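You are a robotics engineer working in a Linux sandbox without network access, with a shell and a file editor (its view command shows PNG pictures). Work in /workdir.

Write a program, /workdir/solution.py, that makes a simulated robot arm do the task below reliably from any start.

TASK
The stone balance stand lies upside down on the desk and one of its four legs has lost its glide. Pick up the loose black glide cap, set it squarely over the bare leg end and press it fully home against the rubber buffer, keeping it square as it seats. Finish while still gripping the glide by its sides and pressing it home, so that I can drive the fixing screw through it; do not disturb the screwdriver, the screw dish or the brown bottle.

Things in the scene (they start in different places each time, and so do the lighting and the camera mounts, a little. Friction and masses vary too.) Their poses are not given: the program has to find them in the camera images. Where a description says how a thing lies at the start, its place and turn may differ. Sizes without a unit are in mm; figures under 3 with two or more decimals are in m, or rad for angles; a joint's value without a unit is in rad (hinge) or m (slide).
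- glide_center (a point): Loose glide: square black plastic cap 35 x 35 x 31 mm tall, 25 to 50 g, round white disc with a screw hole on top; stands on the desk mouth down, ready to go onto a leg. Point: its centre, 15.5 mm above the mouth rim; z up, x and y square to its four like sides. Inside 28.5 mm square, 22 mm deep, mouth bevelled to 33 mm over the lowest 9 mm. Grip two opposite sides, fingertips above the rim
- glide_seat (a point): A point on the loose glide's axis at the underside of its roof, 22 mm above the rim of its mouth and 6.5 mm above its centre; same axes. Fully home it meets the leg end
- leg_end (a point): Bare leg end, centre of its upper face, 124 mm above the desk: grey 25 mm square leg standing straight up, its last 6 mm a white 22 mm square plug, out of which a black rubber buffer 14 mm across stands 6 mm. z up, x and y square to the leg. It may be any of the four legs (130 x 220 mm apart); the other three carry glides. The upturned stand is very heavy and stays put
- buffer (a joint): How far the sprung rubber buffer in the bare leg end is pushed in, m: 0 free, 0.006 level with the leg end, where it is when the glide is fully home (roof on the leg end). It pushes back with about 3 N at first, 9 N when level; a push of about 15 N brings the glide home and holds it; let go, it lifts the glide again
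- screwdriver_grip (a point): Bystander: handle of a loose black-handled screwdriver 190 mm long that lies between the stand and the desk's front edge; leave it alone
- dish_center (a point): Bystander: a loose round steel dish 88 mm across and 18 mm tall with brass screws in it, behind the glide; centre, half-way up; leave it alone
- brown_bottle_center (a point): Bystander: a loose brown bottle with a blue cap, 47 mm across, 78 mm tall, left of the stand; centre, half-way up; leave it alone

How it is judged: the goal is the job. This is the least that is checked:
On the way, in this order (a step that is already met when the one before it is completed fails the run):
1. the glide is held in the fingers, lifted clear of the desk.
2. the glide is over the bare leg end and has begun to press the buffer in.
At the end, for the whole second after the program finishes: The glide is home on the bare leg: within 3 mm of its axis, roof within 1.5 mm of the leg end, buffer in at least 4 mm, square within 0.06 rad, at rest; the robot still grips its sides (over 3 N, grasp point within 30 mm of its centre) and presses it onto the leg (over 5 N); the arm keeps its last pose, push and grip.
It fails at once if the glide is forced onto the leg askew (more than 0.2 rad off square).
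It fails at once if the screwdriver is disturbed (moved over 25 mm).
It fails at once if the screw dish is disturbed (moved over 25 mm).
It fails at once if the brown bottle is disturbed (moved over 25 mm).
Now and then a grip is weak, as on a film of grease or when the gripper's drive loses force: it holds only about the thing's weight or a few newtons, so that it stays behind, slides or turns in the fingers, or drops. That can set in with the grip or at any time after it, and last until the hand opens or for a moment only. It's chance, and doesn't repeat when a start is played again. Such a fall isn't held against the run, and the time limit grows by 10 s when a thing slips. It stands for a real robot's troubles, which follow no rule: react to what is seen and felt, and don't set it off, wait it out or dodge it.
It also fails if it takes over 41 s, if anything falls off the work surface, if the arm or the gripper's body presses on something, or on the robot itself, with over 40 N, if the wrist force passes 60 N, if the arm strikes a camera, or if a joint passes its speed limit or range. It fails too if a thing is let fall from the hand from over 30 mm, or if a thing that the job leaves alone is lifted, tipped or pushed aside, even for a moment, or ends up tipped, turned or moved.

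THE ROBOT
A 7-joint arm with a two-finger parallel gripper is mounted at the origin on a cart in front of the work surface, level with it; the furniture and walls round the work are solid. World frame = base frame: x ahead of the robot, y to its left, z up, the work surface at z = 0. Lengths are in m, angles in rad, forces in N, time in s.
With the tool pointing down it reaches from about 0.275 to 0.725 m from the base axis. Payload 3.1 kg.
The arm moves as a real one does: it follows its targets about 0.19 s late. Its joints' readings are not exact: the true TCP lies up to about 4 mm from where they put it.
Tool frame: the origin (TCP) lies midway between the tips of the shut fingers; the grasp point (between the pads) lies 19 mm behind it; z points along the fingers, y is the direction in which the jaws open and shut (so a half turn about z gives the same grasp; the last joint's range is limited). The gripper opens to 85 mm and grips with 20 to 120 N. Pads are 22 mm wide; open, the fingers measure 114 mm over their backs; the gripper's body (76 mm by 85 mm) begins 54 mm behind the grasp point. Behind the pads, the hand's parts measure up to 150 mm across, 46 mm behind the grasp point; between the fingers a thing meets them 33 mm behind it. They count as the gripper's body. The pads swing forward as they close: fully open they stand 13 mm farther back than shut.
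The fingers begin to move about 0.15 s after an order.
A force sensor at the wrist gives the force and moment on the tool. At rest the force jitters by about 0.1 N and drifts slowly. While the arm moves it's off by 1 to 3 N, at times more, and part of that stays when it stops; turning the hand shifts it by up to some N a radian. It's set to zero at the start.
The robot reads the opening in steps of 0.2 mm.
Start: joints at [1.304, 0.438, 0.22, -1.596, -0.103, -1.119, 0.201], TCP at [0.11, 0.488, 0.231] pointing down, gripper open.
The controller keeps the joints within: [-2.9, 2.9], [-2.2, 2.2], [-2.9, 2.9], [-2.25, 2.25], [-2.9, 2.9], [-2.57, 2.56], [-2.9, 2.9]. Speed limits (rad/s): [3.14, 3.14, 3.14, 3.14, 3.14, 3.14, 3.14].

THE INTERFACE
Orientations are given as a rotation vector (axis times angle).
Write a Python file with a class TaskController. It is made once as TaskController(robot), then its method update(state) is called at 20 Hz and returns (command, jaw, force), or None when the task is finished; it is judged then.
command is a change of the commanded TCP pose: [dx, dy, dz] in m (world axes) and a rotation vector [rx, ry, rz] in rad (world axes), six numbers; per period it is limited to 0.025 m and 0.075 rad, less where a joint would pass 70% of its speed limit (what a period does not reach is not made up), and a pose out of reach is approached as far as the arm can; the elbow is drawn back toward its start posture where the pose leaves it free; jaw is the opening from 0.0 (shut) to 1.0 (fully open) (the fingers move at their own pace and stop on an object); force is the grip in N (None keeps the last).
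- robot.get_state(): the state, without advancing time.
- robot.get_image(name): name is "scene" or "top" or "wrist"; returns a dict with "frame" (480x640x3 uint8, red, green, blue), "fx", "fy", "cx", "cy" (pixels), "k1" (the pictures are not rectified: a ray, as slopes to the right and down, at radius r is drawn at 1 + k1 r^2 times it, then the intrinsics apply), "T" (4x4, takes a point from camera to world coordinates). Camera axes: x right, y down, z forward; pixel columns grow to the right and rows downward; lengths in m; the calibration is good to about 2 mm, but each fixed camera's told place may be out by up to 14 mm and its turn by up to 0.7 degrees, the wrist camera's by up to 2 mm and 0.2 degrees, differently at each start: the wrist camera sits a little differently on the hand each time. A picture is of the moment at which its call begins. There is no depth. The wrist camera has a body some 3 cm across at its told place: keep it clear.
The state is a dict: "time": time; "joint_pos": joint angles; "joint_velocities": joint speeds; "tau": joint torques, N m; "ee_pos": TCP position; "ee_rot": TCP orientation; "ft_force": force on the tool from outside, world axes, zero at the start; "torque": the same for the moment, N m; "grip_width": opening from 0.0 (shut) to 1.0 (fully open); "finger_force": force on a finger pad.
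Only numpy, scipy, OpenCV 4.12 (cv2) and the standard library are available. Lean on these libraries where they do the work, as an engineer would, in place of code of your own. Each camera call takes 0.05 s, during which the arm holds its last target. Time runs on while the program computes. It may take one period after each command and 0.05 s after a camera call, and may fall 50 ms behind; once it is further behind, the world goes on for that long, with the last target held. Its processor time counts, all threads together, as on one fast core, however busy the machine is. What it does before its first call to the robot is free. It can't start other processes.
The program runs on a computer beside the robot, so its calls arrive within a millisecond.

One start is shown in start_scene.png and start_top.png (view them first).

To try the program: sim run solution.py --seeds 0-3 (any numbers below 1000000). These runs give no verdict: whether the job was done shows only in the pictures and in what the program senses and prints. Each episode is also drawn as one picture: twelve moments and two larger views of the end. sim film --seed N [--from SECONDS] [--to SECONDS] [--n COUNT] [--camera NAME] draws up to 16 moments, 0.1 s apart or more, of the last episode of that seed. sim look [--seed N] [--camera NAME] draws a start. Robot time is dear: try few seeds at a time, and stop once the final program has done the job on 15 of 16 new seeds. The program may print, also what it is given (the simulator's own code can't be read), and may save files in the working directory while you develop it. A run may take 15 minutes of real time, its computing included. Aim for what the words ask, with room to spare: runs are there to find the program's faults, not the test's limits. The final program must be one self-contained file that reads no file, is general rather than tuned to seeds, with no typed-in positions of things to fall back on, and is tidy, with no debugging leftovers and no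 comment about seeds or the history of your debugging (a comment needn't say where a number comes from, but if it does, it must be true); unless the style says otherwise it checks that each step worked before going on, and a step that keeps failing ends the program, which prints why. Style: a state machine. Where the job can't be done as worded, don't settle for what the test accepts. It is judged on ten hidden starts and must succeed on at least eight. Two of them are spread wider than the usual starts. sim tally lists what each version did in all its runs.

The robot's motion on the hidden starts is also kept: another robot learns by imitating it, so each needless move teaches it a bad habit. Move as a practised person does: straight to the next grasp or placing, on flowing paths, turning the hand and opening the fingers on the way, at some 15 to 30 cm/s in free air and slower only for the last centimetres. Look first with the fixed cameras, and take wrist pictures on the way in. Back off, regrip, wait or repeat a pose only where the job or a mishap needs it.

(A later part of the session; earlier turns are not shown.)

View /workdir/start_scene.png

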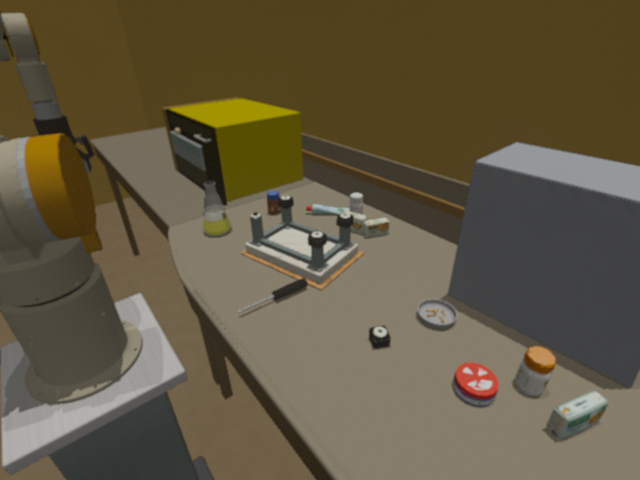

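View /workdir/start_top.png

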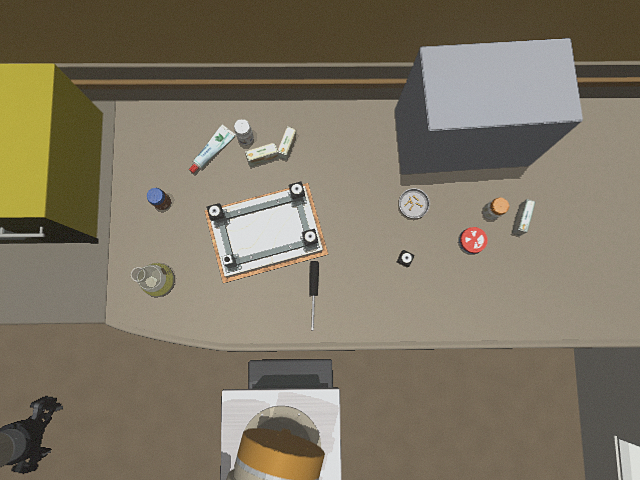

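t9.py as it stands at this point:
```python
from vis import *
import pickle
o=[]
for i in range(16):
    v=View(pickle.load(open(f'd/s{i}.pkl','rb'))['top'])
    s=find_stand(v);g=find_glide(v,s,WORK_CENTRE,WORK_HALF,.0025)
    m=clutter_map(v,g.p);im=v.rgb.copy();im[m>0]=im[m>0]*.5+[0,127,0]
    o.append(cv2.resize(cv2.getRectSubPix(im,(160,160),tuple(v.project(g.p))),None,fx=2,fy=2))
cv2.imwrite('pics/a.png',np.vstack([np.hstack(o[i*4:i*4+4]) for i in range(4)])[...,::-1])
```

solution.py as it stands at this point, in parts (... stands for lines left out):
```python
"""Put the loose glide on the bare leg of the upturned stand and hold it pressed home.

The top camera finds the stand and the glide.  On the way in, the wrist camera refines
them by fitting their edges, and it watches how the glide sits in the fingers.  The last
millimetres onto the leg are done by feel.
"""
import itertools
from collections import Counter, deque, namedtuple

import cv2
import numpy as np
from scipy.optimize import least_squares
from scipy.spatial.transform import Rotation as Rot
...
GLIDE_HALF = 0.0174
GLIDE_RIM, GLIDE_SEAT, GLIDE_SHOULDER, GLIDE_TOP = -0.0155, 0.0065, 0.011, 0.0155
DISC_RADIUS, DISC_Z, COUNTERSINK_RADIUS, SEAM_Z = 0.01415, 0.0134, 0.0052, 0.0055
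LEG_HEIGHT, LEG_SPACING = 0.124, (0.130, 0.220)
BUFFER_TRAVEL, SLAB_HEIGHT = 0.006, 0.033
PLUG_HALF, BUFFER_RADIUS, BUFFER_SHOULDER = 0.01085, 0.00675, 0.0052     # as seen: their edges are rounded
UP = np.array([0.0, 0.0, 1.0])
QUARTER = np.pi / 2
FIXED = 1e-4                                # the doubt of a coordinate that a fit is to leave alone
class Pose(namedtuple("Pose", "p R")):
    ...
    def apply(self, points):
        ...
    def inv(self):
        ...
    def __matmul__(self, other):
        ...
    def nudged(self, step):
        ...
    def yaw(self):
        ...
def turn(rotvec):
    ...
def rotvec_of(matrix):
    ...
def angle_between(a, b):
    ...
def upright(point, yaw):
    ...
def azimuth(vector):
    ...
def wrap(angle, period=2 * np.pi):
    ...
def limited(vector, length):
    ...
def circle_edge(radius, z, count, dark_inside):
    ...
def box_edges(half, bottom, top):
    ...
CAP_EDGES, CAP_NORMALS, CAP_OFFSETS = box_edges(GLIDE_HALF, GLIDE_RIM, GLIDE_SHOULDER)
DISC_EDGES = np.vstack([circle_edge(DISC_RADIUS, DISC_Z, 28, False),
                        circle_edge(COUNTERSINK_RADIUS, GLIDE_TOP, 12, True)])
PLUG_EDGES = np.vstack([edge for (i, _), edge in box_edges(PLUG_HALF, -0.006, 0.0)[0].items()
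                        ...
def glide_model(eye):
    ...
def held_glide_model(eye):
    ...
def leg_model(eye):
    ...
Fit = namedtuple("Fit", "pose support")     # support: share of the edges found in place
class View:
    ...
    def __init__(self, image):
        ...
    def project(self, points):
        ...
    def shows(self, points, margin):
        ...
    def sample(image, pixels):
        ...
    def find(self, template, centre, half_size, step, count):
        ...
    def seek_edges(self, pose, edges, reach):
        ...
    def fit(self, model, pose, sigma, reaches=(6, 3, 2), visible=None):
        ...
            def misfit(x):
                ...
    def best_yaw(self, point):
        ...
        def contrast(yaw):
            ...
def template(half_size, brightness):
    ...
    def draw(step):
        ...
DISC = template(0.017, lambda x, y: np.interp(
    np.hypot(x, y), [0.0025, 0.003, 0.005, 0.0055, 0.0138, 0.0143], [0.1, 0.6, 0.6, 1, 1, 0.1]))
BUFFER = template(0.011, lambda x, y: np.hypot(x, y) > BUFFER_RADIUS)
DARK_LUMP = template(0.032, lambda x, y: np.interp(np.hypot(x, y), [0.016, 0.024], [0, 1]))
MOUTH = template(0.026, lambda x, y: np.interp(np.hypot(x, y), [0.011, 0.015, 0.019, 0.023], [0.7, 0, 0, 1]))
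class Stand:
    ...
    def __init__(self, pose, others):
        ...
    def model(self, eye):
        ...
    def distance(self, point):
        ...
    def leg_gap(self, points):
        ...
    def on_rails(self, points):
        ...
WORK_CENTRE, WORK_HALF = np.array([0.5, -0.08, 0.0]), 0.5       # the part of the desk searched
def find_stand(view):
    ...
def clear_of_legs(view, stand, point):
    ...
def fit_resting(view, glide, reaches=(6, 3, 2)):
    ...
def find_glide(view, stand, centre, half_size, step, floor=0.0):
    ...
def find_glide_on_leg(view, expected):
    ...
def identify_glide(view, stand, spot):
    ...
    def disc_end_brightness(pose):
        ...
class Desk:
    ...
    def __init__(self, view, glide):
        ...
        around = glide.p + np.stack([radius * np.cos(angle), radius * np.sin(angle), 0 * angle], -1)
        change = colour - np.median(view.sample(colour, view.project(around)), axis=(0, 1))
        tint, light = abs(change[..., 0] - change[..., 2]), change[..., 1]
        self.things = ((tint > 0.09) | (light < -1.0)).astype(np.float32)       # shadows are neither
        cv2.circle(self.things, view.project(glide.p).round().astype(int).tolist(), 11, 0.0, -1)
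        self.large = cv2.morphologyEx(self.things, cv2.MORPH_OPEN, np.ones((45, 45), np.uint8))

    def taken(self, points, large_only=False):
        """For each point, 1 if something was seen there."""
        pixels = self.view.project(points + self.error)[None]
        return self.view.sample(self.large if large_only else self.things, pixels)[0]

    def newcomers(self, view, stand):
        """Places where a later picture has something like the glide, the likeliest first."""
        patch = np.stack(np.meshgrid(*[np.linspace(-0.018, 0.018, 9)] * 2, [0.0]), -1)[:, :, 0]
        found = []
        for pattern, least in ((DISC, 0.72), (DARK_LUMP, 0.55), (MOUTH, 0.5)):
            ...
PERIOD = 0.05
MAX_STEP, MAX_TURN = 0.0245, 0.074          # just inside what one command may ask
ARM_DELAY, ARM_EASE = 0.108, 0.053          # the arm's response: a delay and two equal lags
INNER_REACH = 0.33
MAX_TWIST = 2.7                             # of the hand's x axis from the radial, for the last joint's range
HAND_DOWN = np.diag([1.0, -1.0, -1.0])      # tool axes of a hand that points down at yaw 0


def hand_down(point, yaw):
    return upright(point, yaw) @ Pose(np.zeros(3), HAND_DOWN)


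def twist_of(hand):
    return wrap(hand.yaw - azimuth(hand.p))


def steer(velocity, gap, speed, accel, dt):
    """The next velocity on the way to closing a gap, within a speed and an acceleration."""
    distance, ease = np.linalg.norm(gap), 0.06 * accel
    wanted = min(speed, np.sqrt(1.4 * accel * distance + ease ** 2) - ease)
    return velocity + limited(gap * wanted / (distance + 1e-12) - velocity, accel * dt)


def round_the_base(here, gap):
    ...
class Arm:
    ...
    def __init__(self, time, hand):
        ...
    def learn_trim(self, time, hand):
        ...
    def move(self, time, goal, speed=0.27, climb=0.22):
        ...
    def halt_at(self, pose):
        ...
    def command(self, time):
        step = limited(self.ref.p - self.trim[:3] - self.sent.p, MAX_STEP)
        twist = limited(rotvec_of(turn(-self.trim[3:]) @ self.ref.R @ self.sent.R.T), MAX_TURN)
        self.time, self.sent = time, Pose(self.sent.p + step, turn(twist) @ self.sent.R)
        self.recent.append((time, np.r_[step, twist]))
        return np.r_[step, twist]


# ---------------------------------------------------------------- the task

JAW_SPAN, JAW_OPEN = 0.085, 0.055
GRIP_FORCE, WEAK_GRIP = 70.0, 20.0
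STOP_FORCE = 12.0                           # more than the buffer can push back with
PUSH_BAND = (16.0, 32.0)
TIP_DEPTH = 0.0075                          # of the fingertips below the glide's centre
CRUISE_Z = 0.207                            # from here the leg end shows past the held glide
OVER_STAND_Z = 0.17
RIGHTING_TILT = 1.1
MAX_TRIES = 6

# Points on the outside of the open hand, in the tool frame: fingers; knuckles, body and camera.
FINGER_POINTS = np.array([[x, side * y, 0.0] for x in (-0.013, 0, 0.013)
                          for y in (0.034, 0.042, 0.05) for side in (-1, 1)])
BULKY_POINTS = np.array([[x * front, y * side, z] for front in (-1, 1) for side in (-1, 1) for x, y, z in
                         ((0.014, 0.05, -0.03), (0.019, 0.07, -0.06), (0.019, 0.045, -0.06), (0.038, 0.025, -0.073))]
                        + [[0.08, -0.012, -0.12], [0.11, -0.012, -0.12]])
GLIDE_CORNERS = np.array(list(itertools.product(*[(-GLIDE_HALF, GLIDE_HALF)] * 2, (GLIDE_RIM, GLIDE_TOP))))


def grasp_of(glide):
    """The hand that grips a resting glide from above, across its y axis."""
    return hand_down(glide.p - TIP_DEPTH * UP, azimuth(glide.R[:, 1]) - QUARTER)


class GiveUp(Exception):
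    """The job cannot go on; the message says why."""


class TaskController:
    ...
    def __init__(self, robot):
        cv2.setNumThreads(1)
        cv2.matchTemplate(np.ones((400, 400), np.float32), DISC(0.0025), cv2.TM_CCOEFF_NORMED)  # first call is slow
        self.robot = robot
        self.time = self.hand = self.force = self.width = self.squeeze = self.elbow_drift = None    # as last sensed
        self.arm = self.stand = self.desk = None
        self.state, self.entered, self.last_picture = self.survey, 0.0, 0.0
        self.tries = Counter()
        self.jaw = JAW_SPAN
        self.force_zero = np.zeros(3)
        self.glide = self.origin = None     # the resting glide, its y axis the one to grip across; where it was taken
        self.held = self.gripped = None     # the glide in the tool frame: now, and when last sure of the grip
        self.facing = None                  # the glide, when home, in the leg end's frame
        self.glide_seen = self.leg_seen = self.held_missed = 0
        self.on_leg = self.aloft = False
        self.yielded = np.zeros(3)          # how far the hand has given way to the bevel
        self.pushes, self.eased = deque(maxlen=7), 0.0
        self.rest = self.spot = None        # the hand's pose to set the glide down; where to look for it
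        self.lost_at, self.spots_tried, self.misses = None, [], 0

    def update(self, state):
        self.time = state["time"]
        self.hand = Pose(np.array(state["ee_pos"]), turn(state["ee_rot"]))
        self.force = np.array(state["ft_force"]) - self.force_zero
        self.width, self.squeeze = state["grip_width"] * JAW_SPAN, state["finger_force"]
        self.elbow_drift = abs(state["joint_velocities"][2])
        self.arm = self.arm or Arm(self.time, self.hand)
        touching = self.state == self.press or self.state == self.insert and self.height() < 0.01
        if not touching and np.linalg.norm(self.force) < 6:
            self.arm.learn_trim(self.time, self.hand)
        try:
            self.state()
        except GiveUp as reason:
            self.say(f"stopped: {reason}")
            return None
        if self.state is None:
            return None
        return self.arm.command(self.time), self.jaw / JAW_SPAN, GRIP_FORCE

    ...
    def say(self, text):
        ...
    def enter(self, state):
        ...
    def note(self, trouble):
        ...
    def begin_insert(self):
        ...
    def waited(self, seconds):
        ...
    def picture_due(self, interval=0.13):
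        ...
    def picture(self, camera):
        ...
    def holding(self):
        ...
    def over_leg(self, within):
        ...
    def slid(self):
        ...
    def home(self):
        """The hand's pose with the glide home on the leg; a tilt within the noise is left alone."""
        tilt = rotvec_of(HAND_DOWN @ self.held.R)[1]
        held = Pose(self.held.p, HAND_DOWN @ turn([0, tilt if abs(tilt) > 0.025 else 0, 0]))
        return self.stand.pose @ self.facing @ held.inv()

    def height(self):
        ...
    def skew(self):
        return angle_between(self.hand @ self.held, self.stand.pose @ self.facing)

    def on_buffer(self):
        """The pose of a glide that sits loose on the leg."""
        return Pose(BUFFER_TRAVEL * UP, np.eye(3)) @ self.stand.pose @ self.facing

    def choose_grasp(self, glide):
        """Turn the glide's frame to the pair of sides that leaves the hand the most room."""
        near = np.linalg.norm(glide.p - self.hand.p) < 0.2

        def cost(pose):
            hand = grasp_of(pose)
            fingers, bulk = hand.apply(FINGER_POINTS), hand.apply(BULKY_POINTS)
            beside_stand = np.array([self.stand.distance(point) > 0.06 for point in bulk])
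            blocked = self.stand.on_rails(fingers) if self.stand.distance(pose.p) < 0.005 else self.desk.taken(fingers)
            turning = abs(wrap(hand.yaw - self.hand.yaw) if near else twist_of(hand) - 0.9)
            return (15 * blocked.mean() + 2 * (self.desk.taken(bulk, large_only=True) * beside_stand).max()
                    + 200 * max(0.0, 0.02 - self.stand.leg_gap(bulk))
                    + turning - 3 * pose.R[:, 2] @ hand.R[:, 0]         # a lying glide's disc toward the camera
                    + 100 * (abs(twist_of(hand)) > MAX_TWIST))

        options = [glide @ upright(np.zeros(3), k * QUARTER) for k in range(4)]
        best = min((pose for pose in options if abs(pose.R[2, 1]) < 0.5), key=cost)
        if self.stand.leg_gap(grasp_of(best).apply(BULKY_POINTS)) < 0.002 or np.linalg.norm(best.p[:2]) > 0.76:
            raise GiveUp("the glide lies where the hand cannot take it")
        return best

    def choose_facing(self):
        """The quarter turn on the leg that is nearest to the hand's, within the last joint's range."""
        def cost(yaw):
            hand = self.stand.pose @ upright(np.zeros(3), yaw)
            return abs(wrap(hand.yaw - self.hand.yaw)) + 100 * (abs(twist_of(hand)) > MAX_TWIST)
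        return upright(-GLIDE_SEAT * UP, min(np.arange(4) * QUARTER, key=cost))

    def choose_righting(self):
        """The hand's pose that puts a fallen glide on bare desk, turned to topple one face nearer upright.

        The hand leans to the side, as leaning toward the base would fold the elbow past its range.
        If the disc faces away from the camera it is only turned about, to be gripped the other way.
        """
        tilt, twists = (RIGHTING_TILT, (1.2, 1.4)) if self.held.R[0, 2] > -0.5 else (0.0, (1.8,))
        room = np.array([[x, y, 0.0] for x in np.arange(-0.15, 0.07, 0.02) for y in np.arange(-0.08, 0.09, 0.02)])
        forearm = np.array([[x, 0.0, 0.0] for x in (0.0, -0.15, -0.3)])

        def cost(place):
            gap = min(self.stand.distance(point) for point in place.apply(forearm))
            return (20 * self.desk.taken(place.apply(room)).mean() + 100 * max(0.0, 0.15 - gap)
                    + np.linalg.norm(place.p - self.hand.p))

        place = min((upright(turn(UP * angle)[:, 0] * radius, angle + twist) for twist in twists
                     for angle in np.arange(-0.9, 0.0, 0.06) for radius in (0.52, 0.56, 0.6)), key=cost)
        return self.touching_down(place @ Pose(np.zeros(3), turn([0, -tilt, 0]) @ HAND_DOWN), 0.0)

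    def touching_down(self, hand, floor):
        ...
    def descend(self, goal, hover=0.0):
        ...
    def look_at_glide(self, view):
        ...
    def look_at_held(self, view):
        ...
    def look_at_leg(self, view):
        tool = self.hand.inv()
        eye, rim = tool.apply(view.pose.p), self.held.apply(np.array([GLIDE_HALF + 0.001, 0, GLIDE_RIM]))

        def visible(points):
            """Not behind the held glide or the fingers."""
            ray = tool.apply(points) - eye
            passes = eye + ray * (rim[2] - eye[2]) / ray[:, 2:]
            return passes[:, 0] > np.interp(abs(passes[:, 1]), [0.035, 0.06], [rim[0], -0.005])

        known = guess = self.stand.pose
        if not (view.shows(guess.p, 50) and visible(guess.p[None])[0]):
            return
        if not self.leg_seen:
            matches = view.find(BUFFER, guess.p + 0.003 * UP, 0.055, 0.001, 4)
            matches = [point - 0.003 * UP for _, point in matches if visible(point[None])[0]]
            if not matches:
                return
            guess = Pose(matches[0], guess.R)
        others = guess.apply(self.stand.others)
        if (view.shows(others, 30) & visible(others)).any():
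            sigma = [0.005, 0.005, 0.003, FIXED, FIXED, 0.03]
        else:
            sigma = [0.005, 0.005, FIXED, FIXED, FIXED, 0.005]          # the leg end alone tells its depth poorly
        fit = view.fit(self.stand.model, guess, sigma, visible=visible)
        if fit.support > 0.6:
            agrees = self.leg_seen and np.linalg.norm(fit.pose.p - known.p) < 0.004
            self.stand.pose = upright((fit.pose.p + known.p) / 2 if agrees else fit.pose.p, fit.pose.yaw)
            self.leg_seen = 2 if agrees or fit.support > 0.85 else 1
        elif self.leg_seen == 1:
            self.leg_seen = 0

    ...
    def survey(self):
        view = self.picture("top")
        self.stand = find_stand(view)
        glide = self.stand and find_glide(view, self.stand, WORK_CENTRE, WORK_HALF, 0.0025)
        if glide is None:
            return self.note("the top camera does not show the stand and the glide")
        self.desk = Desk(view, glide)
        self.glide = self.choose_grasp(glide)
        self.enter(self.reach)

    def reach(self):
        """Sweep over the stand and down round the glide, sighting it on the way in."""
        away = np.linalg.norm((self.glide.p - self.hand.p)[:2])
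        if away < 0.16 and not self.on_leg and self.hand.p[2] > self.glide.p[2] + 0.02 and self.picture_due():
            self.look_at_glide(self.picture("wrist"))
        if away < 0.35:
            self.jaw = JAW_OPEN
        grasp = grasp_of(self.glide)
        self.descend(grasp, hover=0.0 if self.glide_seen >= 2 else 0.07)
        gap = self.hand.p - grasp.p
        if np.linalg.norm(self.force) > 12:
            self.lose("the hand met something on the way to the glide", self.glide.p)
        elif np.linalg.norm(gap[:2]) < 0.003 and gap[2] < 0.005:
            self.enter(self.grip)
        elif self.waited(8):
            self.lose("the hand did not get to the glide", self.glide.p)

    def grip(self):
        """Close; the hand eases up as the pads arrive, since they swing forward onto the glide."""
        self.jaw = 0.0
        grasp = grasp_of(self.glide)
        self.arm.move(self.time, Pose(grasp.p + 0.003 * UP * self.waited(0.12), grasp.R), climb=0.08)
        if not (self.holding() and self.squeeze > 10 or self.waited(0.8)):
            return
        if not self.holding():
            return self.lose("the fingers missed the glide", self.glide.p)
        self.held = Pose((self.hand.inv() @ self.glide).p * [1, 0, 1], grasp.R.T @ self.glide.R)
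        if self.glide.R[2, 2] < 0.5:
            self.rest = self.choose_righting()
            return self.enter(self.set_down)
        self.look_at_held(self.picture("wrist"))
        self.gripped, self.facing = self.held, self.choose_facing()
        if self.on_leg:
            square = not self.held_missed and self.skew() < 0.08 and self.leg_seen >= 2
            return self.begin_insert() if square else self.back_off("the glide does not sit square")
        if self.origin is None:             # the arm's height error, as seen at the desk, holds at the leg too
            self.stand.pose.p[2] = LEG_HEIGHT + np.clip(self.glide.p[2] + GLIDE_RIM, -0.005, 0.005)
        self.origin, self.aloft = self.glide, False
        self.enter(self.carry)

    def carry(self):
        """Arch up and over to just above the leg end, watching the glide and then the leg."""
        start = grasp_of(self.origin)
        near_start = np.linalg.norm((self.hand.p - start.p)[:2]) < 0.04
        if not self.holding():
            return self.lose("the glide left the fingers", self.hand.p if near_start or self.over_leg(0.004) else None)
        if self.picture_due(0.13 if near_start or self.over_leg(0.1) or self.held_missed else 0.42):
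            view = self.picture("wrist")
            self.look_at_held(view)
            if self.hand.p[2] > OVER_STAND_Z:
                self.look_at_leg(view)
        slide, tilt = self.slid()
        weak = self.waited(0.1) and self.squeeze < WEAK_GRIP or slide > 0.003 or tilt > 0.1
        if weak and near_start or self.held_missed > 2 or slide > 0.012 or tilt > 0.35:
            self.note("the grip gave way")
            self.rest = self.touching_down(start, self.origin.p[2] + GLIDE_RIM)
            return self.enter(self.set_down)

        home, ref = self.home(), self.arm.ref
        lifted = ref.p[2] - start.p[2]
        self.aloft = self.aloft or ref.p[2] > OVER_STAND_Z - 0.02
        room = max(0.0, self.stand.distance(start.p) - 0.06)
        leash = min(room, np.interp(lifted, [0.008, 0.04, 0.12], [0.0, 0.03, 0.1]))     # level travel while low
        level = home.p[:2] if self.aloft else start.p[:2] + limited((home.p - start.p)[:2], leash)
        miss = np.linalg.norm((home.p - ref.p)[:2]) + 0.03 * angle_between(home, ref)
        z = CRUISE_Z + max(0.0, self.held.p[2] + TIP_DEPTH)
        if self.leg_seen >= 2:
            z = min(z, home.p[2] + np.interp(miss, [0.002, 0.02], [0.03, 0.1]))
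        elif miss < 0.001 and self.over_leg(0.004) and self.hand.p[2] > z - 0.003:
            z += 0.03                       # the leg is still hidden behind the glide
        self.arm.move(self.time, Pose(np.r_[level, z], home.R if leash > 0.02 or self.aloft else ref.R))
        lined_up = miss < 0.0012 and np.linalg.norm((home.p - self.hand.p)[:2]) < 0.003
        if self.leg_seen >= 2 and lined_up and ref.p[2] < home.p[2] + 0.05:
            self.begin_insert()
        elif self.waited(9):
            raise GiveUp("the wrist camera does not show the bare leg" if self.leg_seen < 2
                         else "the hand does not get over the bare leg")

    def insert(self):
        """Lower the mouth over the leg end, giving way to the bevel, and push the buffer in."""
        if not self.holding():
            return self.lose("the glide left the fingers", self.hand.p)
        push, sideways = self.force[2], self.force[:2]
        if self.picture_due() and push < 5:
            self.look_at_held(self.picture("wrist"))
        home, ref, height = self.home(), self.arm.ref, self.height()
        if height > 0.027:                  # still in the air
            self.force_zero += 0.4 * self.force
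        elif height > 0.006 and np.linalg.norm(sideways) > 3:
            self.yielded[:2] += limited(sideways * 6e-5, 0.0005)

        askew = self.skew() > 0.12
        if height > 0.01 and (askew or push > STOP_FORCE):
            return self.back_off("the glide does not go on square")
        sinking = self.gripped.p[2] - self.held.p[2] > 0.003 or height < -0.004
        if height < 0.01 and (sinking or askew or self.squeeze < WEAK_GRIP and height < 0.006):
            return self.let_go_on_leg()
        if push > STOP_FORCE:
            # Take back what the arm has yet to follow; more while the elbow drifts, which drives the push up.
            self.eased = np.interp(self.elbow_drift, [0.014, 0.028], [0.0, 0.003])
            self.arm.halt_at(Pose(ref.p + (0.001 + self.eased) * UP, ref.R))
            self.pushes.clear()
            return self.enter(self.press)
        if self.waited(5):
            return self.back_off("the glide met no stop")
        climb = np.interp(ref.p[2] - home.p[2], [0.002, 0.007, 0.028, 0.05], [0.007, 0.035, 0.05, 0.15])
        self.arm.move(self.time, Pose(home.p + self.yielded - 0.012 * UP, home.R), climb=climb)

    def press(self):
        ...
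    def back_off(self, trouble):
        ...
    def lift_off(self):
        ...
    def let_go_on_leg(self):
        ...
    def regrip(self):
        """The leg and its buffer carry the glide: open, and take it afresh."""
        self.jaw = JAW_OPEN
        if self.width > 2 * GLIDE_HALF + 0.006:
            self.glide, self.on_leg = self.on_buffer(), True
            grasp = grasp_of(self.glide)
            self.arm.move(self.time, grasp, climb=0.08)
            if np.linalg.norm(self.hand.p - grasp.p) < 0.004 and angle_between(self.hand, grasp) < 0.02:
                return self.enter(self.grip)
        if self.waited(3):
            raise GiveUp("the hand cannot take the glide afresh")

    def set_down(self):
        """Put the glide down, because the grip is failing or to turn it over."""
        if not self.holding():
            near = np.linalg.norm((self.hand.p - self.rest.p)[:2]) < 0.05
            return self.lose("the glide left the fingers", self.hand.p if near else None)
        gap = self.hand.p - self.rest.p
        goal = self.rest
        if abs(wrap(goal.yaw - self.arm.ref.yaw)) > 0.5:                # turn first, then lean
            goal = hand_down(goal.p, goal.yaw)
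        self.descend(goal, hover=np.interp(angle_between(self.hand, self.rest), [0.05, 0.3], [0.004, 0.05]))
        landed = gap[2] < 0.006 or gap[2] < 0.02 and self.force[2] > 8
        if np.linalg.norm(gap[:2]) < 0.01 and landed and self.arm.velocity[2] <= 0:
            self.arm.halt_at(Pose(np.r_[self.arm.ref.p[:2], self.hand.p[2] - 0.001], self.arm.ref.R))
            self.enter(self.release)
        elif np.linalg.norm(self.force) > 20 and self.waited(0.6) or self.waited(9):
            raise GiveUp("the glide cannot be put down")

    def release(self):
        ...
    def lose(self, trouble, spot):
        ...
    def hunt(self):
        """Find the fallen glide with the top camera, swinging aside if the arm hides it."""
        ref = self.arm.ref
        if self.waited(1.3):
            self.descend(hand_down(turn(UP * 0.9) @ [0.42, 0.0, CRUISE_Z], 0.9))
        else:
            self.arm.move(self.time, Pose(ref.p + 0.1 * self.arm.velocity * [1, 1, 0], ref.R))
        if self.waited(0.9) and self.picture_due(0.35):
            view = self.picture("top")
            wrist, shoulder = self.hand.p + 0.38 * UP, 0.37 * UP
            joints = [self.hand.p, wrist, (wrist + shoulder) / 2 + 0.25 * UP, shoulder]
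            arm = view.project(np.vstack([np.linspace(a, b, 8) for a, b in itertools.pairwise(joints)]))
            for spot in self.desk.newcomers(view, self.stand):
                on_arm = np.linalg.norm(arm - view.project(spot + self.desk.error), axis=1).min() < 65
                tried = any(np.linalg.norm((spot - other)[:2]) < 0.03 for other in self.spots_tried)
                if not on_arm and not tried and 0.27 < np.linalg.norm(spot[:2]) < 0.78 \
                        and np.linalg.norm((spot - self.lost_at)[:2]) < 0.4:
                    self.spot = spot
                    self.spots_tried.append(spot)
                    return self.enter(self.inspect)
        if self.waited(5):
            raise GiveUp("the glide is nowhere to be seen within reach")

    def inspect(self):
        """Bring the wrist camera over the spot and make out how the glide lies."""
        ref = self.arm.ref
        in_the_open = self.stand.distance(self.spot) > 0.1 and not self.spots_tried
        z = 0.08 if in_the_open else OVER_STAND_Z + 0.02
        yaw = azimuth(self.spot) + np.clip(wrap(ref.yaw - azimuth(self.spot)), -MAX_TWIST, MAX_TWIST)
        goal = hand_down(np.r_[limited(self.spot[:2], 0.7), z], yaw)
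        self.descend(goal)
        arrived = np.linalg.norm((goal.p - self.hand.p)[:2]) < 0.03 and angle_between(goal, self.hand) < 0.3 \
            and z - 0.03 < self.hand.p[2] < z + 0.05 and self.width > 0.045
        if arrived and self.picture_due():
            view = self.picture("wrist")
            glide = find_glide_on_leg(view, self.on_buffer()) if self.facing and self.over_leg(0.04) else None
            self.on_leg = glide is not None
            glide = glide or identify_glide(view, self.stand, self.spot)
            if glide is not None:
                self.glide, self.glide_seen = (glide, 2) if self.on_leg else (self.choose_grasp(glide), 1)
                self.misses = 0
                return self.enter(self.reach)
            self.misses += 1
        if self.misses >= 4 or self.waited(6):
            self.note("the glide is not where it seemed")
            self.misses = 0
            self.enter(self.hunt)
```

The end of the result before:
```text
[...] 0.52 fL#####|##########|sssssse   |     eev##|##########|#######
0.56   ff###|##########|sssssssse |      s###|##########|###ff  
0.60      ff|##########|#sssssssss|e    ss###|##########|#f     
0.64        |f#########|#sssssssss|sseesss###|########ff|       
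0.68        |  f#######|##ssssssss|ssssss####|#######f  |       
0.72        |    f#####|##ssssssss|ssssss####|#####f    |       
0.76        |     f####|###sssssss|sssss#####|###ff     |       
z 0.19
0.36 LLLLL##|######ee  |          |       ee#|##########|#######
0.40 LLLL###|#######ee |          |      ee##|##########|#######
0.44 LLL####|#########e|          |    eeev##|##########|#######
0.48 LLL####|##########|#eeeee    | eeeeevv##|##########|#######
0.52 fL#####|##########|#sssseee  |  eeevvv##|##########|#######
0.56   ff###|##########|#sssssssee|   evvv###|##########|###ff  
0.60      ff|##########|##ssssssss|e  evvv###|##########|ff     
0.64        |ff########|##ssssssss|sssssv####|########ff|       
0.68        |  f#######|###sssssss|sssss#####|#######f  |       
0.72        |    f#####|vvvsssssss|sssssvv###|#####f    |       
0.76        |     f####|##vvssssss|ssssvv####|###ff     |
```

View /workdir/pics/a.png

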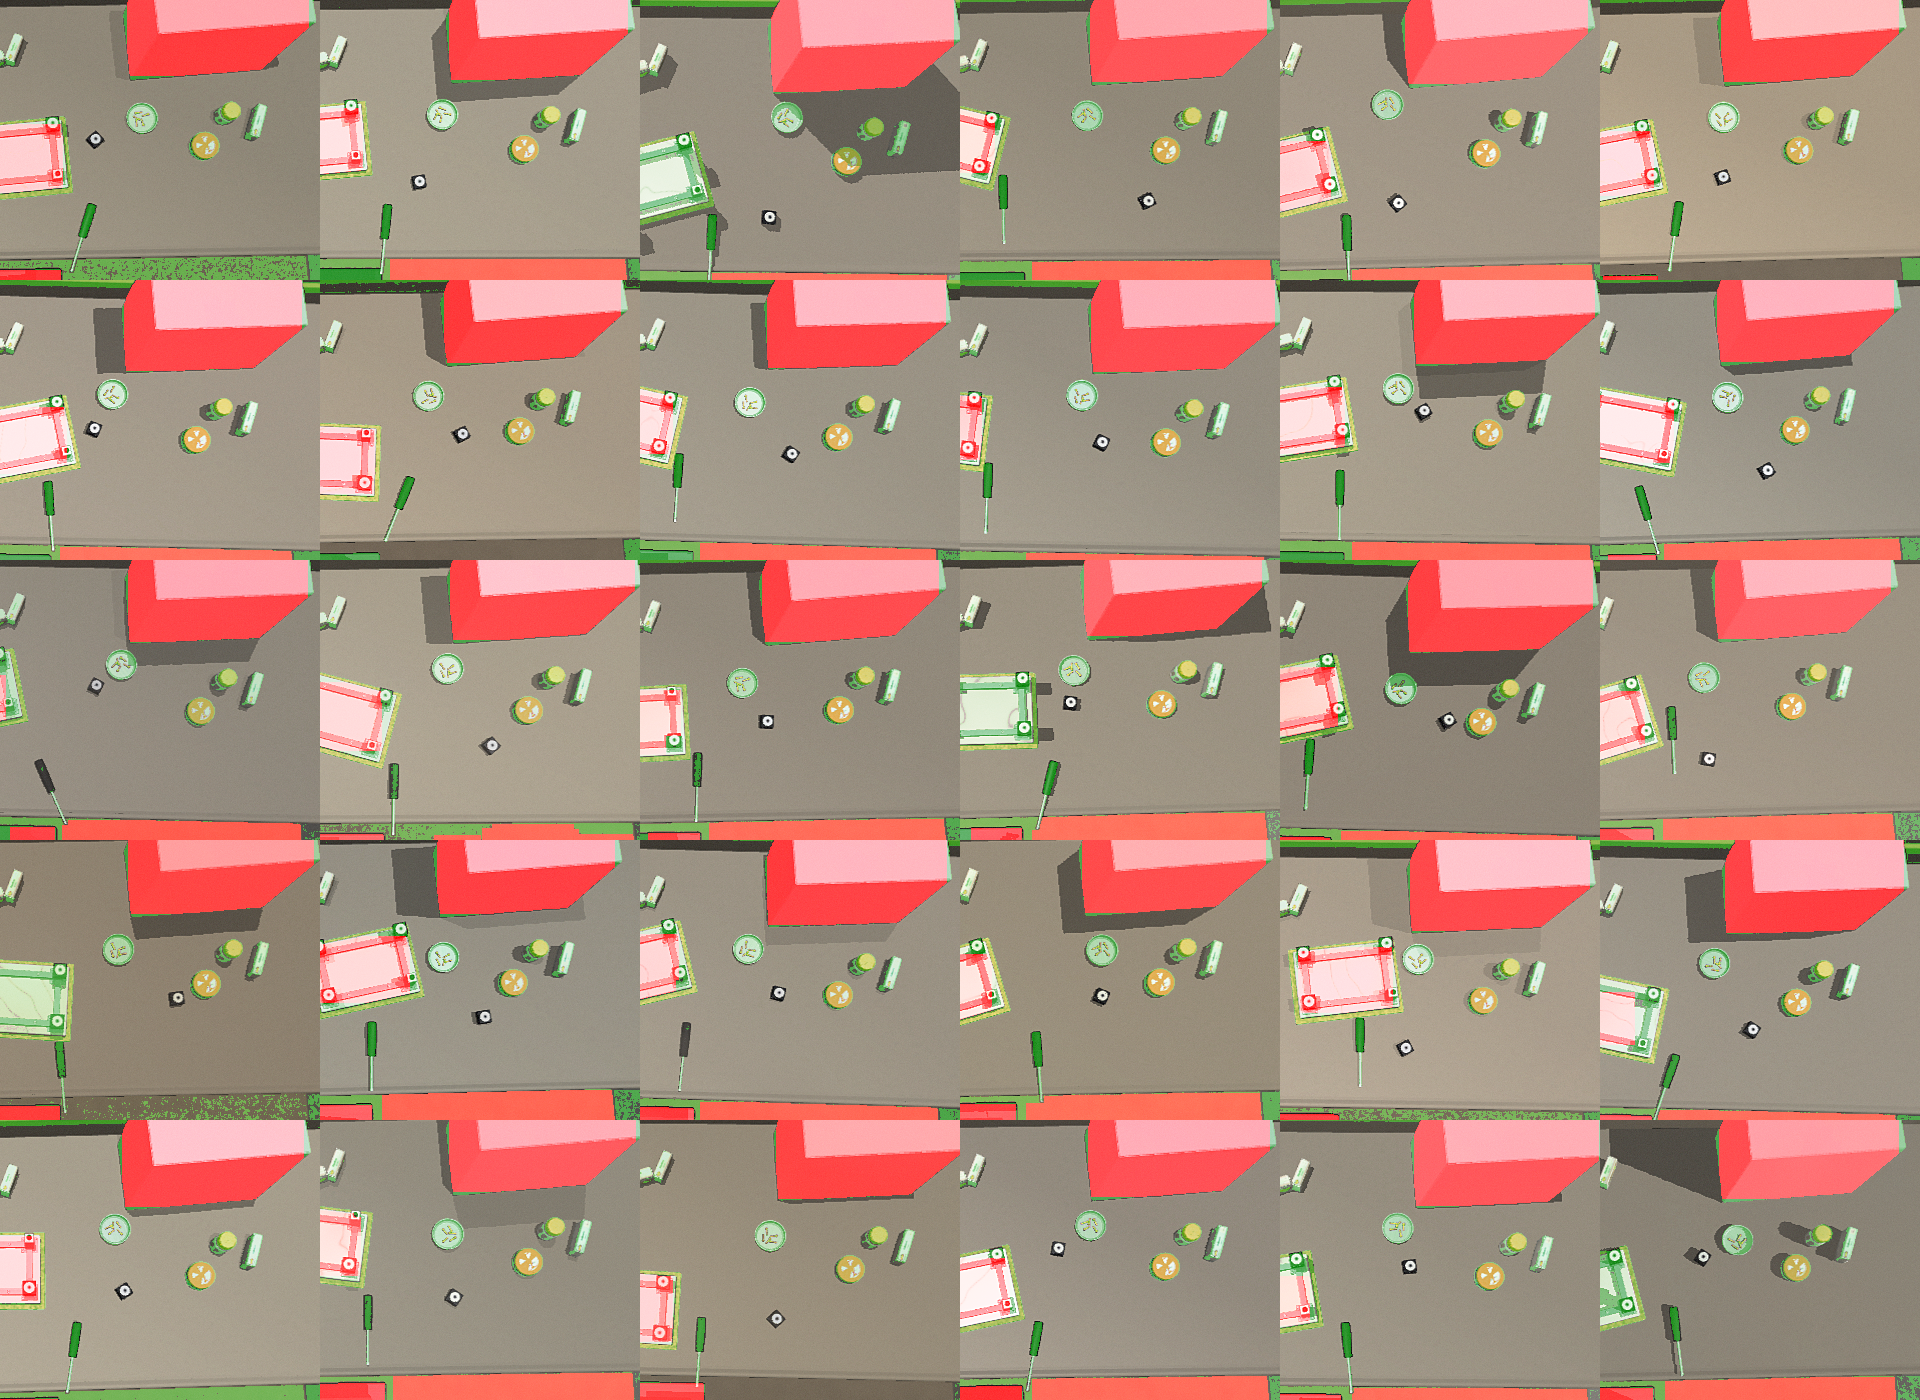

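```bash
cd /workdir && python3 - <<'E'
s=open('solution.py').read()
def rep(a,b):
    global s
    assert s.count(a)==1,(s.count(a),a)
    s=s.replace(a,b)
rep('''millimetres onto the leg are done by feel.
''','''millimetres onto the leg are done by feel.  The hand holds the glide from one side, leaning
away from it, so that a screwdriver can come straight down on the screw hole.
''')
rep('''    def taken(self, points, large_only=False):
        """For each point, 1 if something was seen there."""
        pixels = self.view.project(points + self.error)[None]
        return self.view.sample(self.large if large_only else self.things, pixels)[0]
''','''    def taken(self, points, large_only=False):
        """For each point, 1 if something was seen both there and on the desk below it."""
        pixels = self.view.project(np.stack([points, points * [1, 1, 0]]) + self.error)
        return self.view.sample(self.large if large_only else self.things, pixels).min(0)
''')
rep('''def hand_down(point, yaw):
    return upright(point, yaw) @ Pose(np.zeros(3), HAND_DOWN)
''','''def hand_down(point, yaw, lean=0.0):
    """The hand pointing down, or leaning back from its x axis so that the camera is on top."""
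    return upright(point, yaw) @ Pose(np.zeros(3), turn([0, -lean, 0]) @ HAND_DOWN)
''')
rep('''def steer(velocity''','''def lean_strain(hand):
    """How far (rad) a leaning hand's twist is outside the range that neither folds nor straightens the elbow."""
    radius, twist = np.linalg.norm(hand.p[:2]), twist_of(hand)
    least = np.interp(radius, [0.4, 0.52, 0.68], [1.3, 0.95, 0.75]) - 1.5 * min(hand.p[2], 0.12)
    most = np.interp(radius, [0.5, 0.72], [2.45, 1.5])
    if twist < 0:                           # the arm's offsets and the wrist's range favour the other side
        least, most = least + 0.2, min(most, 2.1)
    return max(0.0, least - abs(twist), abs(twist) - most)


def steer(velocity''')
rep('''TIP_DEPTH = 0.0075                          # of the fingertips below the glide's centre
CRUISE_Z = 0.207                            # from here the leg end shows past the held glide
''','''LEAN = 0.8                                  # takes the hand and its camera clear of the screw's axis
HOLD_Z, HOLD_DEPTH = 0.003, 0.0095          # the middle of the hold: above the glide's centre, behind the fingertips
CRUISE_Z = 0.207
''')
rep('''GLIDE_CORNERS =''','''WRIST_POINTS = np.array([[radius * np.cos(angle), radius * np.sin(angle), z] for angle in np.arange(8) * np.pi / 4
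                         for radius, z in ((0.045, -0.12), (0.055, -0.2), (0.08, -0.28), (0.13, -0.36))])
GLIDE_CORNERS =''')
rep('''def grasp_of(glide):
    """The hand that grips a resting glide from above, across its y axis."""
    return hand_down(glide.p - TIP_DEPTH * UP, azimuth(glide.R[:, 1]) - QUARTER)
''','''def grasp_of(glide, lean):
    """The hand that grips a resting glide across its y axis."""
    hand = hand_down(glide.p + HOLD_Z * UP, azimuth(glide.R[:, 1]) - QUARTER, lean)
    return Pose(hand.apply(HOLD_DEPTH * UP), hand.R)
''')
rep('''        self.held = self.gripped = None ''','''        self.lean = 0.0                     # of the hand in the present grasp
        self.held = self.gripped = None ''')
rep('''            self.arm.learn_trim(self.time, self.hand)
''','''            self.arm.learn_trim(self.time, self.hand)
            self.force_zero += 0.04 * self.force        # it shifts as the hand turns
''')
rep('''        tilt = rotvec_of(HAND_DOWN @ self.held.R)[1]
        held = Pose(self.held.p, HAND_DOWN @ turn([0, tilt if abs(tilt) > 0.025 else 0, 0]))
''','''        meant = hand_down(np.zeros(3), 0.0, self.lean).R
        tilt = rotvec_of(meant @ self.held.R)[1]
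        held = Pose(self.held.p, meant.T @ turn([0, tilt if abs(tilt) > 0.025 else 0, 0]))
''')
a=s.index('    def choose_grasp(');b=s.index('    def choose_righting(')
s=s[:a]+'''    def beside_large_thing(self, points):
        beside_stand = np.array([self.stand.distance(point) > 0.07 for point in points])
        return (self.desk.taken(points, large_only=True) * beside_stand * (points[:, 0] > INNER_REACH)).max() > 0.5

    def choose_facing(self):
        """The quarter turn on the leg at which the arm can best lean the hand."""
        def cost(facing):
            hand = grasp_of(self.stand.pose @ facing, LEAN)
            return lean_strain(hand) + 0.1 * (twist_of(hand) < 0) + self.beside_large_thing(hand.apply(WRIST_POINTS))
        return min((upright(-GLIDE_SEAT * UP, k * QUARTER) for k in range(4)), key=cost)

    def choose_grasp(self, glide):
        """Choose the pair of sides, and take them leaning if the arm can and the desk has room."""
        options = [glide @ upright(np.zeros(3), k * QUARTER) for k in range(4)]
        options = [pose for pose in options if abs(pose.R[2, 1]) < 0.5]
        final = grasp_of(self.on_buffer(), LEAN)

        def can_lean(pose):
            hand = grasp_of(pose, LEAN)
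            points = hand.apply(np.vstack([FINGER_POINTS, BULKY_POINTS, WRIST_POINTS]))
            low = points[points[:, 2] < 0.07]
            return (lean_strain(hand) == 0 and twist_of(hand) > 0 and not self.desk.taken(low).any()
                    and self.stand.leg_gap(points) > 0.025 and not self.beside_large_thing(points))

        def cost(pose):
            hand = grasp_of(pose, 0.0)
            fingers, bulk = hand.apply(FINGER_POINTS), hand.apply(BULKY_POINTS)
            blocked = self.stand.on_rails(fingers) if self.stand.distance(pose.p) < 0.005 else self.desk.taken(fingers)
            near = np.linalg.norm(pose.p - self.hand.p) < 0.2
            turning = abs(twist_of(hand) - twist_of(self.hand if near else final))
            return (15 * blocked.mean() + 2 * self.beside_large_thing(bulk)
                    + 200 * max(0.0, 0.02 - self.stand.leg_gap(bulk))
                    + turning - 3 * pose.R[:, 2] @ hand.R[:, 0]         # a lying glide's disc toward the camera
                    + 100 * (abs(twist_of(hand)) > MAX_TWIST))

        leaning = [pose for pose in options if glide.R[2, 2] > 0.5 and twist_of(final) > 0 and can_lean(pose)]
        self.glide, self.lean = (leaning[0], LEAN) if leaning else (min(options, key=cost), 0.0)
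        if self.stand.leg_gap(self.grasp().apply(BULKY_POINTS)) < 0.002 or np.linalg.norm(glide.p[:2]) > 0.76:
            raise GiveUp("the glide lies where the hand cannot take it")

    def grasp(self):
        return grasp_of(self.glide, self.lean)

'''+s[b:]
rep("self.touching_down(place @ Pose(np.zeros(3), turn([0, -tilt, 0]) @ HAND_DOWN), 0.0)","self.touching_down(hand_down(place.p, place.yaw, tilt), 0.0)")
rep('''        eye, rim = tool.apply(view.pose.p), self.held.apply(np.array([GLIDE_HALF + 0.001, 0, GLIDE_RIM]))
''','''        eye = tool.apply(view.pose.p)
        front = self.held.apply(np.array([[GLIDE_HALF + 0.001, 0, z] for z in (GLIDE_RIM, GLIDE_SHOULDER)]))
        rim = max(front, key=lambda corner: (corner - eye)[0] / (corner - eye)[2])
''')
rep('''        self.glide = self.choose_grasp(glide)
        self.enter(self.reach)
''','''        self.facing = self.choose_facing()
        self.choose_grasp(glide)
        self.enter(self.reach)
''')
rep('''        grasp = grasp_of(self.glide)
        self.descend(grasp, hover=0.0 if self.glide_seen >= 2 else 0.07)
''','''        grasp = goal = self.grasp()
        if self.glide_seen < 2 and away > 0.01:     # the camera would lose the glide behind a hand that leans fully
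            goal = hand_down(grasp.p, grasp.yaw, min(self.lean, np.interp(away, [0.15, 0.4], [0.35, 0.0])))
        self.descend(goal, hover=0.0 if self.glide_seen >= 2 else 0.07)
''')
rep('''        grasp = grasp_of(self.glide)
        self.arm.move(self.time, Pose(grasp.p + 0.003 * UP * self.waited(0.12), grasp.R), climb=0.08)
''','''        grasp = self.grasp()
        self.arm.move(self.time, Pose(grasp.apply(-0.003 * UP * self.waited(0.12)), grasp.R), climb=0.08)
''')
rep("self.gripped, self.facing = self.held, self.choose_facing()","self.gripped = self.held")
rep("start = grasp_of(self.origin)","start = grasp_of(self.origin, self.lean)")
rep('''            if self.hand.p[2] > OVER_STAND_Z:
                self.look_at_leg(view)''','''            if self.height() > 0.04 and self.over_leg(0.25):
                self.look_at_leg(view)''')
rep("self.over_leg(0.1) or self.held_missed","self.over_leg(0.22) or self.held_missed")
a=s.index('        self.aloft = self.aloft or ref.p[2]');b=s.index('        lined_up = miss')
s=s[:a]+'''        self.aloft = self.aloft or ref.p[2] > home.p[2] + 0.04
        room = max(0.0, self.stand.distance(start.p) - 0.06)
        leash = min(room, np.interp(lifted, [0.008, 0.04, 0.12], [0.0, 0.03, 0.1]))     # level travel while low
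        miss = np.linalg.norm((home.p - ref.p)[:2]) + 0.03 * angle_between(home, ref)
        goal = home.p + UP * (0.07 if self.lean else 0.097)
        if self.leg_seen >= 2:
            goal[2] = min(goal[2], home.p[2] + np.interp(miss, [0.002, 0.02], [0.03, 0.1]))
        else:                               # head for where the leg end shows past the glide
            goal -= upright(np.zeros(3), home.yaw).R[:, 0] * (0.08 if self.lean else 0.005)
            goal *= np.r_[[min(1.0, 0.74 / np.linalg.norm(goal[:2]))] * 2, 1.0]
        if not self.aloft:
            goal[:2] = start.p[:2] + limited((goal - start.p)[:2], leash)
        self.arm.move(self.time, Pose(goal, home.R if leash > 0.02 or self.aloft else ref.R))
'''+s[b:]
rep('''        sinking = self.gripped.p[2] - self.held.p[2] > 0.003 or height < -0.004
''','''        if height < 0.009 and not self.lean:
            self.lean = LEAN                # the leg has the glide: take it from the side, clear of the screw
            self.arm.halt_at(Pose(np.r_[ref.p[:2], home.p[2] + BUFFER_TRAVEL], ref.R))
            return self.enter(self.regrip)
        sinking = (self.gripped.inv() @ self.held).p[2] > 0.003 or height < -0.004
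''')
a=s.index('        if self.width > 2 * GLIDE_HALF + 0.006:');b=s.index('        if self.waited(3):')
s=s[:a]+'''        self.on_leg, self.lean = True, LEAN
        if self.width > 2 * GLIDE_HALF + 0.006:
            self.glide = self.on_buffer()
            grasp = self.grasp()
            self.arm.move(self.time, grasp, climb=0.08)
            if angle_between(self.hand, grasp) < 0.25 and self.picture_due():
                fit = view_fit = self.picture("wrist").fit(glide_model, self.glide, [0.003] * 3 + [0.01, 0.01, 0.03])
                if fit.support > 0.6:       # the arm's error changes with its pose
                    self.stand.pose = Pose(self.stand.pose.p + 0.6 * (fit.pose.p - self.glide.p), self.stand.pose.R)
            if np.linalg.norm(self.hand.p - grasp.p) < 0.003 and angle_between(self.hand, grasp) < 0.02:
                return self.enter(self.grip)
'''.replace("fit = view_fit =","fit =")+s[b:]
rep('''        if self.waited(3):
            raise GiveUp("the hand cannot take the glide afresh")''','''        if self.waited(4):
            raise GiveUp("the hand cannot take the glide afresh")''')
rep('''            self.lean = LEAN                # the leg has the glide: take it from the side, clear of the screw
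''','')
rep('''        if height < 0.009 and not self.lean:
''','''        if height < 0.009 and not self.lean:        # the leg has the glide: take it again, clear of the screw
''')
rep("if abs(wrap(goal.yaw - self.arm.ref.yaw)) > 0.5:                # turn first","if abs(wrap(goal.yaw - self.arm.ref.yaw)) > 0.5 and not self.lean:      # turn first")
rep("wrist, shoulder = self.hand.p + 0.38 * UP, 0.37 * UP","wrist, shoulder = self.hand.apply(-0.38 * UP), 0.37 * UP")
rep("if self.facing and self.over_leg(0.04) else None","if self.over_leg(0.04) else None")
rep('''                self.glide, self.glide_seen = (glide, 2) if self.on_leg else (self.choose_grasp(glide), 1)
                self.misses = 0
''','''                if self.on_leg:
                    self.glide, self.lean = glide, 0.0
                else:
                    self.choose_grasp(glide)
                self.glide_seen, self.misses = 1 + self.on_leg, 0
''')
open('solution.py','w').write(s)
E
cat > k5.py <<'E'
import pickle,glob,time
from solution import *
ims=pickle.load(open('d/tops.pk','rb'))+[pickle.load(open(f'd/s{i}.pkl','rb'))['top'] for i in range(16)]
class R:
    def get_image(s,n): return s.im
for i,im in enumerate(ims):
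    r=R(); r.im=im; c=TaskController(r); c.say=lambda t:0; c.time=0; c.hand=hand_down([.11,.488,.231],1.348); t=time.process_time(); c.survey(); t=time.process_time()-t
    f=grasp_of(c.on_buffer(),LEAN); why=''
    for k in range(4):
        h=grasp_of(c.glide@upright(np.zeros(3),k*QUARTER),LEAN); P=h.apply(np.vstack([FINGER_POINTS,BULKY_POINTS,WRIST_POINTS]))
        if .3<twist_of(h)<2.6: why+=' [tw%.2f st%.2f low%d gap%.3f L%d]'%(twist_of(h),lean_strain(h),(c.desk.taken(P[P[:,2]<.07])>0).sum(),c.stand.leg_gap(P),c.beside_large_thing(P))
    print(i,'%.2f'%t,'lean',c.lean,'leg r%.2f tw%.2f st%.2f'%(np.hypot(*f.p[:2]),twist_of(f),lean_strain(f)),'g r%.2f tw%.2f'%(np.hypot(*c.glide.p[:2]),twist_of(c.grasp())),why if not c.lean else '')
E
python3 k5.py
```

```text
0 0.33 lean 0.8 leg r0.47 tw1.89 st0.00 g r0.60 tw1.06 
1 0.17 lean 0.8 leg r0.52 tw1.81 st0.00 g r0.52 tw2.25 
2 0.16 lean 0.8 leg r0.46 tw2.11 st0.00 g r0.50 tw2.21 
3 0.20 lean 0.8 leg r0.70 tw1.08 st0.00 g r0.63 tw1.28 
4 0.15 lean 0.8 leg r0.56 tw1.52 st0.00 g r0.51 tw1.21 
5 0.15 lean 0.0 leg r0.58 tw1.54 st0.00 g r0.58 tw0.85  [tw0.84 st0.00 low0 gap0.121 L0] [tw2.41 st0.31 low0 gap0.162 L0]
6 0.16 lean 0.8 leg r0.52 tw2.10 st0.00 g r0.63 tw1.59 
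7 0.17 lean 0.8 leg r0.54 tw1.70 st0.00 g r0.66 tw1.04 
8 0.15 lean 0.8 leg r0.57 tw1.04 st0.00 g r0.64 tw1.66 
9 0.15 lean 0.8 leg r0.68 tw1.19 st0.00 g r0.67 tw1.69 
10 0.17 lean 0.8 leg r0.52 tw1.55 st0.00 g r0.72 tw1.04 
11 0.19 lean 0.8 leg r0.50 tw1.65 st0.00 g r0.62 tw1.29 
12 0.06 lean 0.0 leg r0.55 tw1.81 st0.00 g r0.67 tw1.51  [tw1.50 st0.00 low3 gap0.189 L0]
13 0.05 lean 0.8 leg r0.46 tw1.52 st0.00 g r0.63 tw1.45 
14 0.06 lean 0.0 leg r0.61 tw1.70 st0.00 g r0.62 tw2.03  [tw2.02 st0.09 low0 gap0.220 L0] [tw0.45 st0.34 low0 gap0.166 L0]
15 0.05 lean 0.0 leg r0.50 tw1.41 st0.00 g r0.64 tw1.90  [tw1.89 st0.03 low1 gap0.100 L0] [tw0.32 st0.45 low0 gap0.051 L0]
16 0.05 lean 0.0 leg r0.63 tw1.64 st0.00 g r0.71 tw1.21  [tw1.21 st0.00 low4 gap0.241 L0]
17 0.05 lean 0.8 leg r0.43 tw1.61 st0.00 g r0.50 tw1.96 
18 0.06 lean 0.0 leg r0.59 tw1.32 st0.00 g r0.67 tw2.41  [tw2.40 st0.67 low1 gap0.283 L0] [tw0.83 st0.00 low2 gap0.246 L0]
19 0.06 lean 0.8 leg r0.61 tw0.59 st0.07 g r0.64 tw0.88 
20 0.05 lean 0.0 leg r0.68 tw1.58 st0.00 g r0.67 tw1.89  [tw1.88 st0.15 low0 gap0.238 L0] [tw0.32 st0.42 low0 gap0.183 L0]
21 0.05 lean 0.8 leg r0.50 tw1.94 st0.00 g r0.62 tw1.74 
22 0.06 lean 0.8 leg r0.62 tw0.59 st0.05 g r0.53 tw1.15 
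23 0.06 lean 0.8 leg r0.44 tw1.59 st0.00 g r0.63 tw1.70 
24 0.18 lean 0.8 leg r0.64 tw1.64 st0.00 g r0.59 tw1.07 
25 0.15 lean 0.8 leg r0.68 tw1.51 st0.00 g r0.57 tw1.63 
26 0.14 lean 0.8 leg r0.42 tw1.03 st0.04 g r0.53 tw1.48 
27 0.16 lean 0.0 leg r0.46 tw2.00 st0.00 g r0.66 tw1.77  [tw1.76 st0.00 low1 gap0.127 L0]
28 0.19 lean 0.0 leg r0.45 tw1.80 st0.00 g r0.67 tw2.20  [tw2.19 st0.44 low0 gap0.270 L0] [tw0.62 st0.12 low0 gap0.216 L0]
29 0.19 lean 0.0 leg r0.55 tw1.49 st0.00 g r0.66 tw1.41  [tw1.40 st0.00 low2 gap0.184 L0]
30 0.11 lean 0.0 leg r0.45 tw1.80 st0.00 g r0.67 tw2.20  [tw2.19 st0.44 low0 gap0.270 L0] [tw0.62 st0.12 low0 gap0.216 L0]
31 0.04 lean 0.8 leg r0.50 tw1.94 st0.00 g r0.62 tw1.74 
32 0.09 lean 0.0 leg r0.50 tw1.41 st0.00 g r0.64 tw1.90  [tw1.89 st0.03 low1 gap0.100 L0] [tw0.32 st0.45 low0 gap0.051 L0]
33 0.16 lean 0.0 leg r0.46 tw2.00 st0.00 g r0.66 tw1.77  [tw1.76 st0.00 low1 gap0.127 L0]
34 0.11 lean 0.8 leg r0.64 tw1.64 st0.00 g r0.59 tw1.07 
35 0.05 lean 0.8 leg r0.54 tw1.70 st0.00 g r0.66 tw1.04 
36 0.06 lean 0.0 leg r0.55 tw1.81 st0.00 g r0.67 tw1.51  [tw1.50 st0.00 low3 gap0.189 L0]
37 0.05 lean 0.0 leg r0.50 tw1.48 st0.00 g r0.68 tw1.65  [tw1.64 st0.00 low1 gap0.295 L0]
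38 0.09 lean 0.0 leg r0.58 tw1.54 st0.00 g r0.58 tw0.85  [tw0.84 st0.00 low0 gap0.121 L0] [tw2.41 st0.31 low0 gap0.162 L0]
39 0.14 lean 0.8 leg r0.52 tw1.55 st0.00 g r0.72 tw1.04 
40 0.11 lean 0.8 leg r0.43 tw1.61 st0.00 g r0.50 tw1.96 
41 0.11 lean 0.8 leg r0.46 tw2.11 st0.00 g r0.50 tw2.21 
42 0.12 lean 0.8 leg r0.57 tw1.04 st0.00 g r0.64 tw1.66 
43 0.12 lean 0.8 leg r0.68 tw1.51 st0.00 g r0.57 tw1.63 
44 0.13 lean 0.8 leg r0.56 tw1.52 st0.00 g r0.51 tw1.21 
45 0.12 lean 0.8 leg r0.46 tw1.52 st0.00 g r0.63 tw1.45
```

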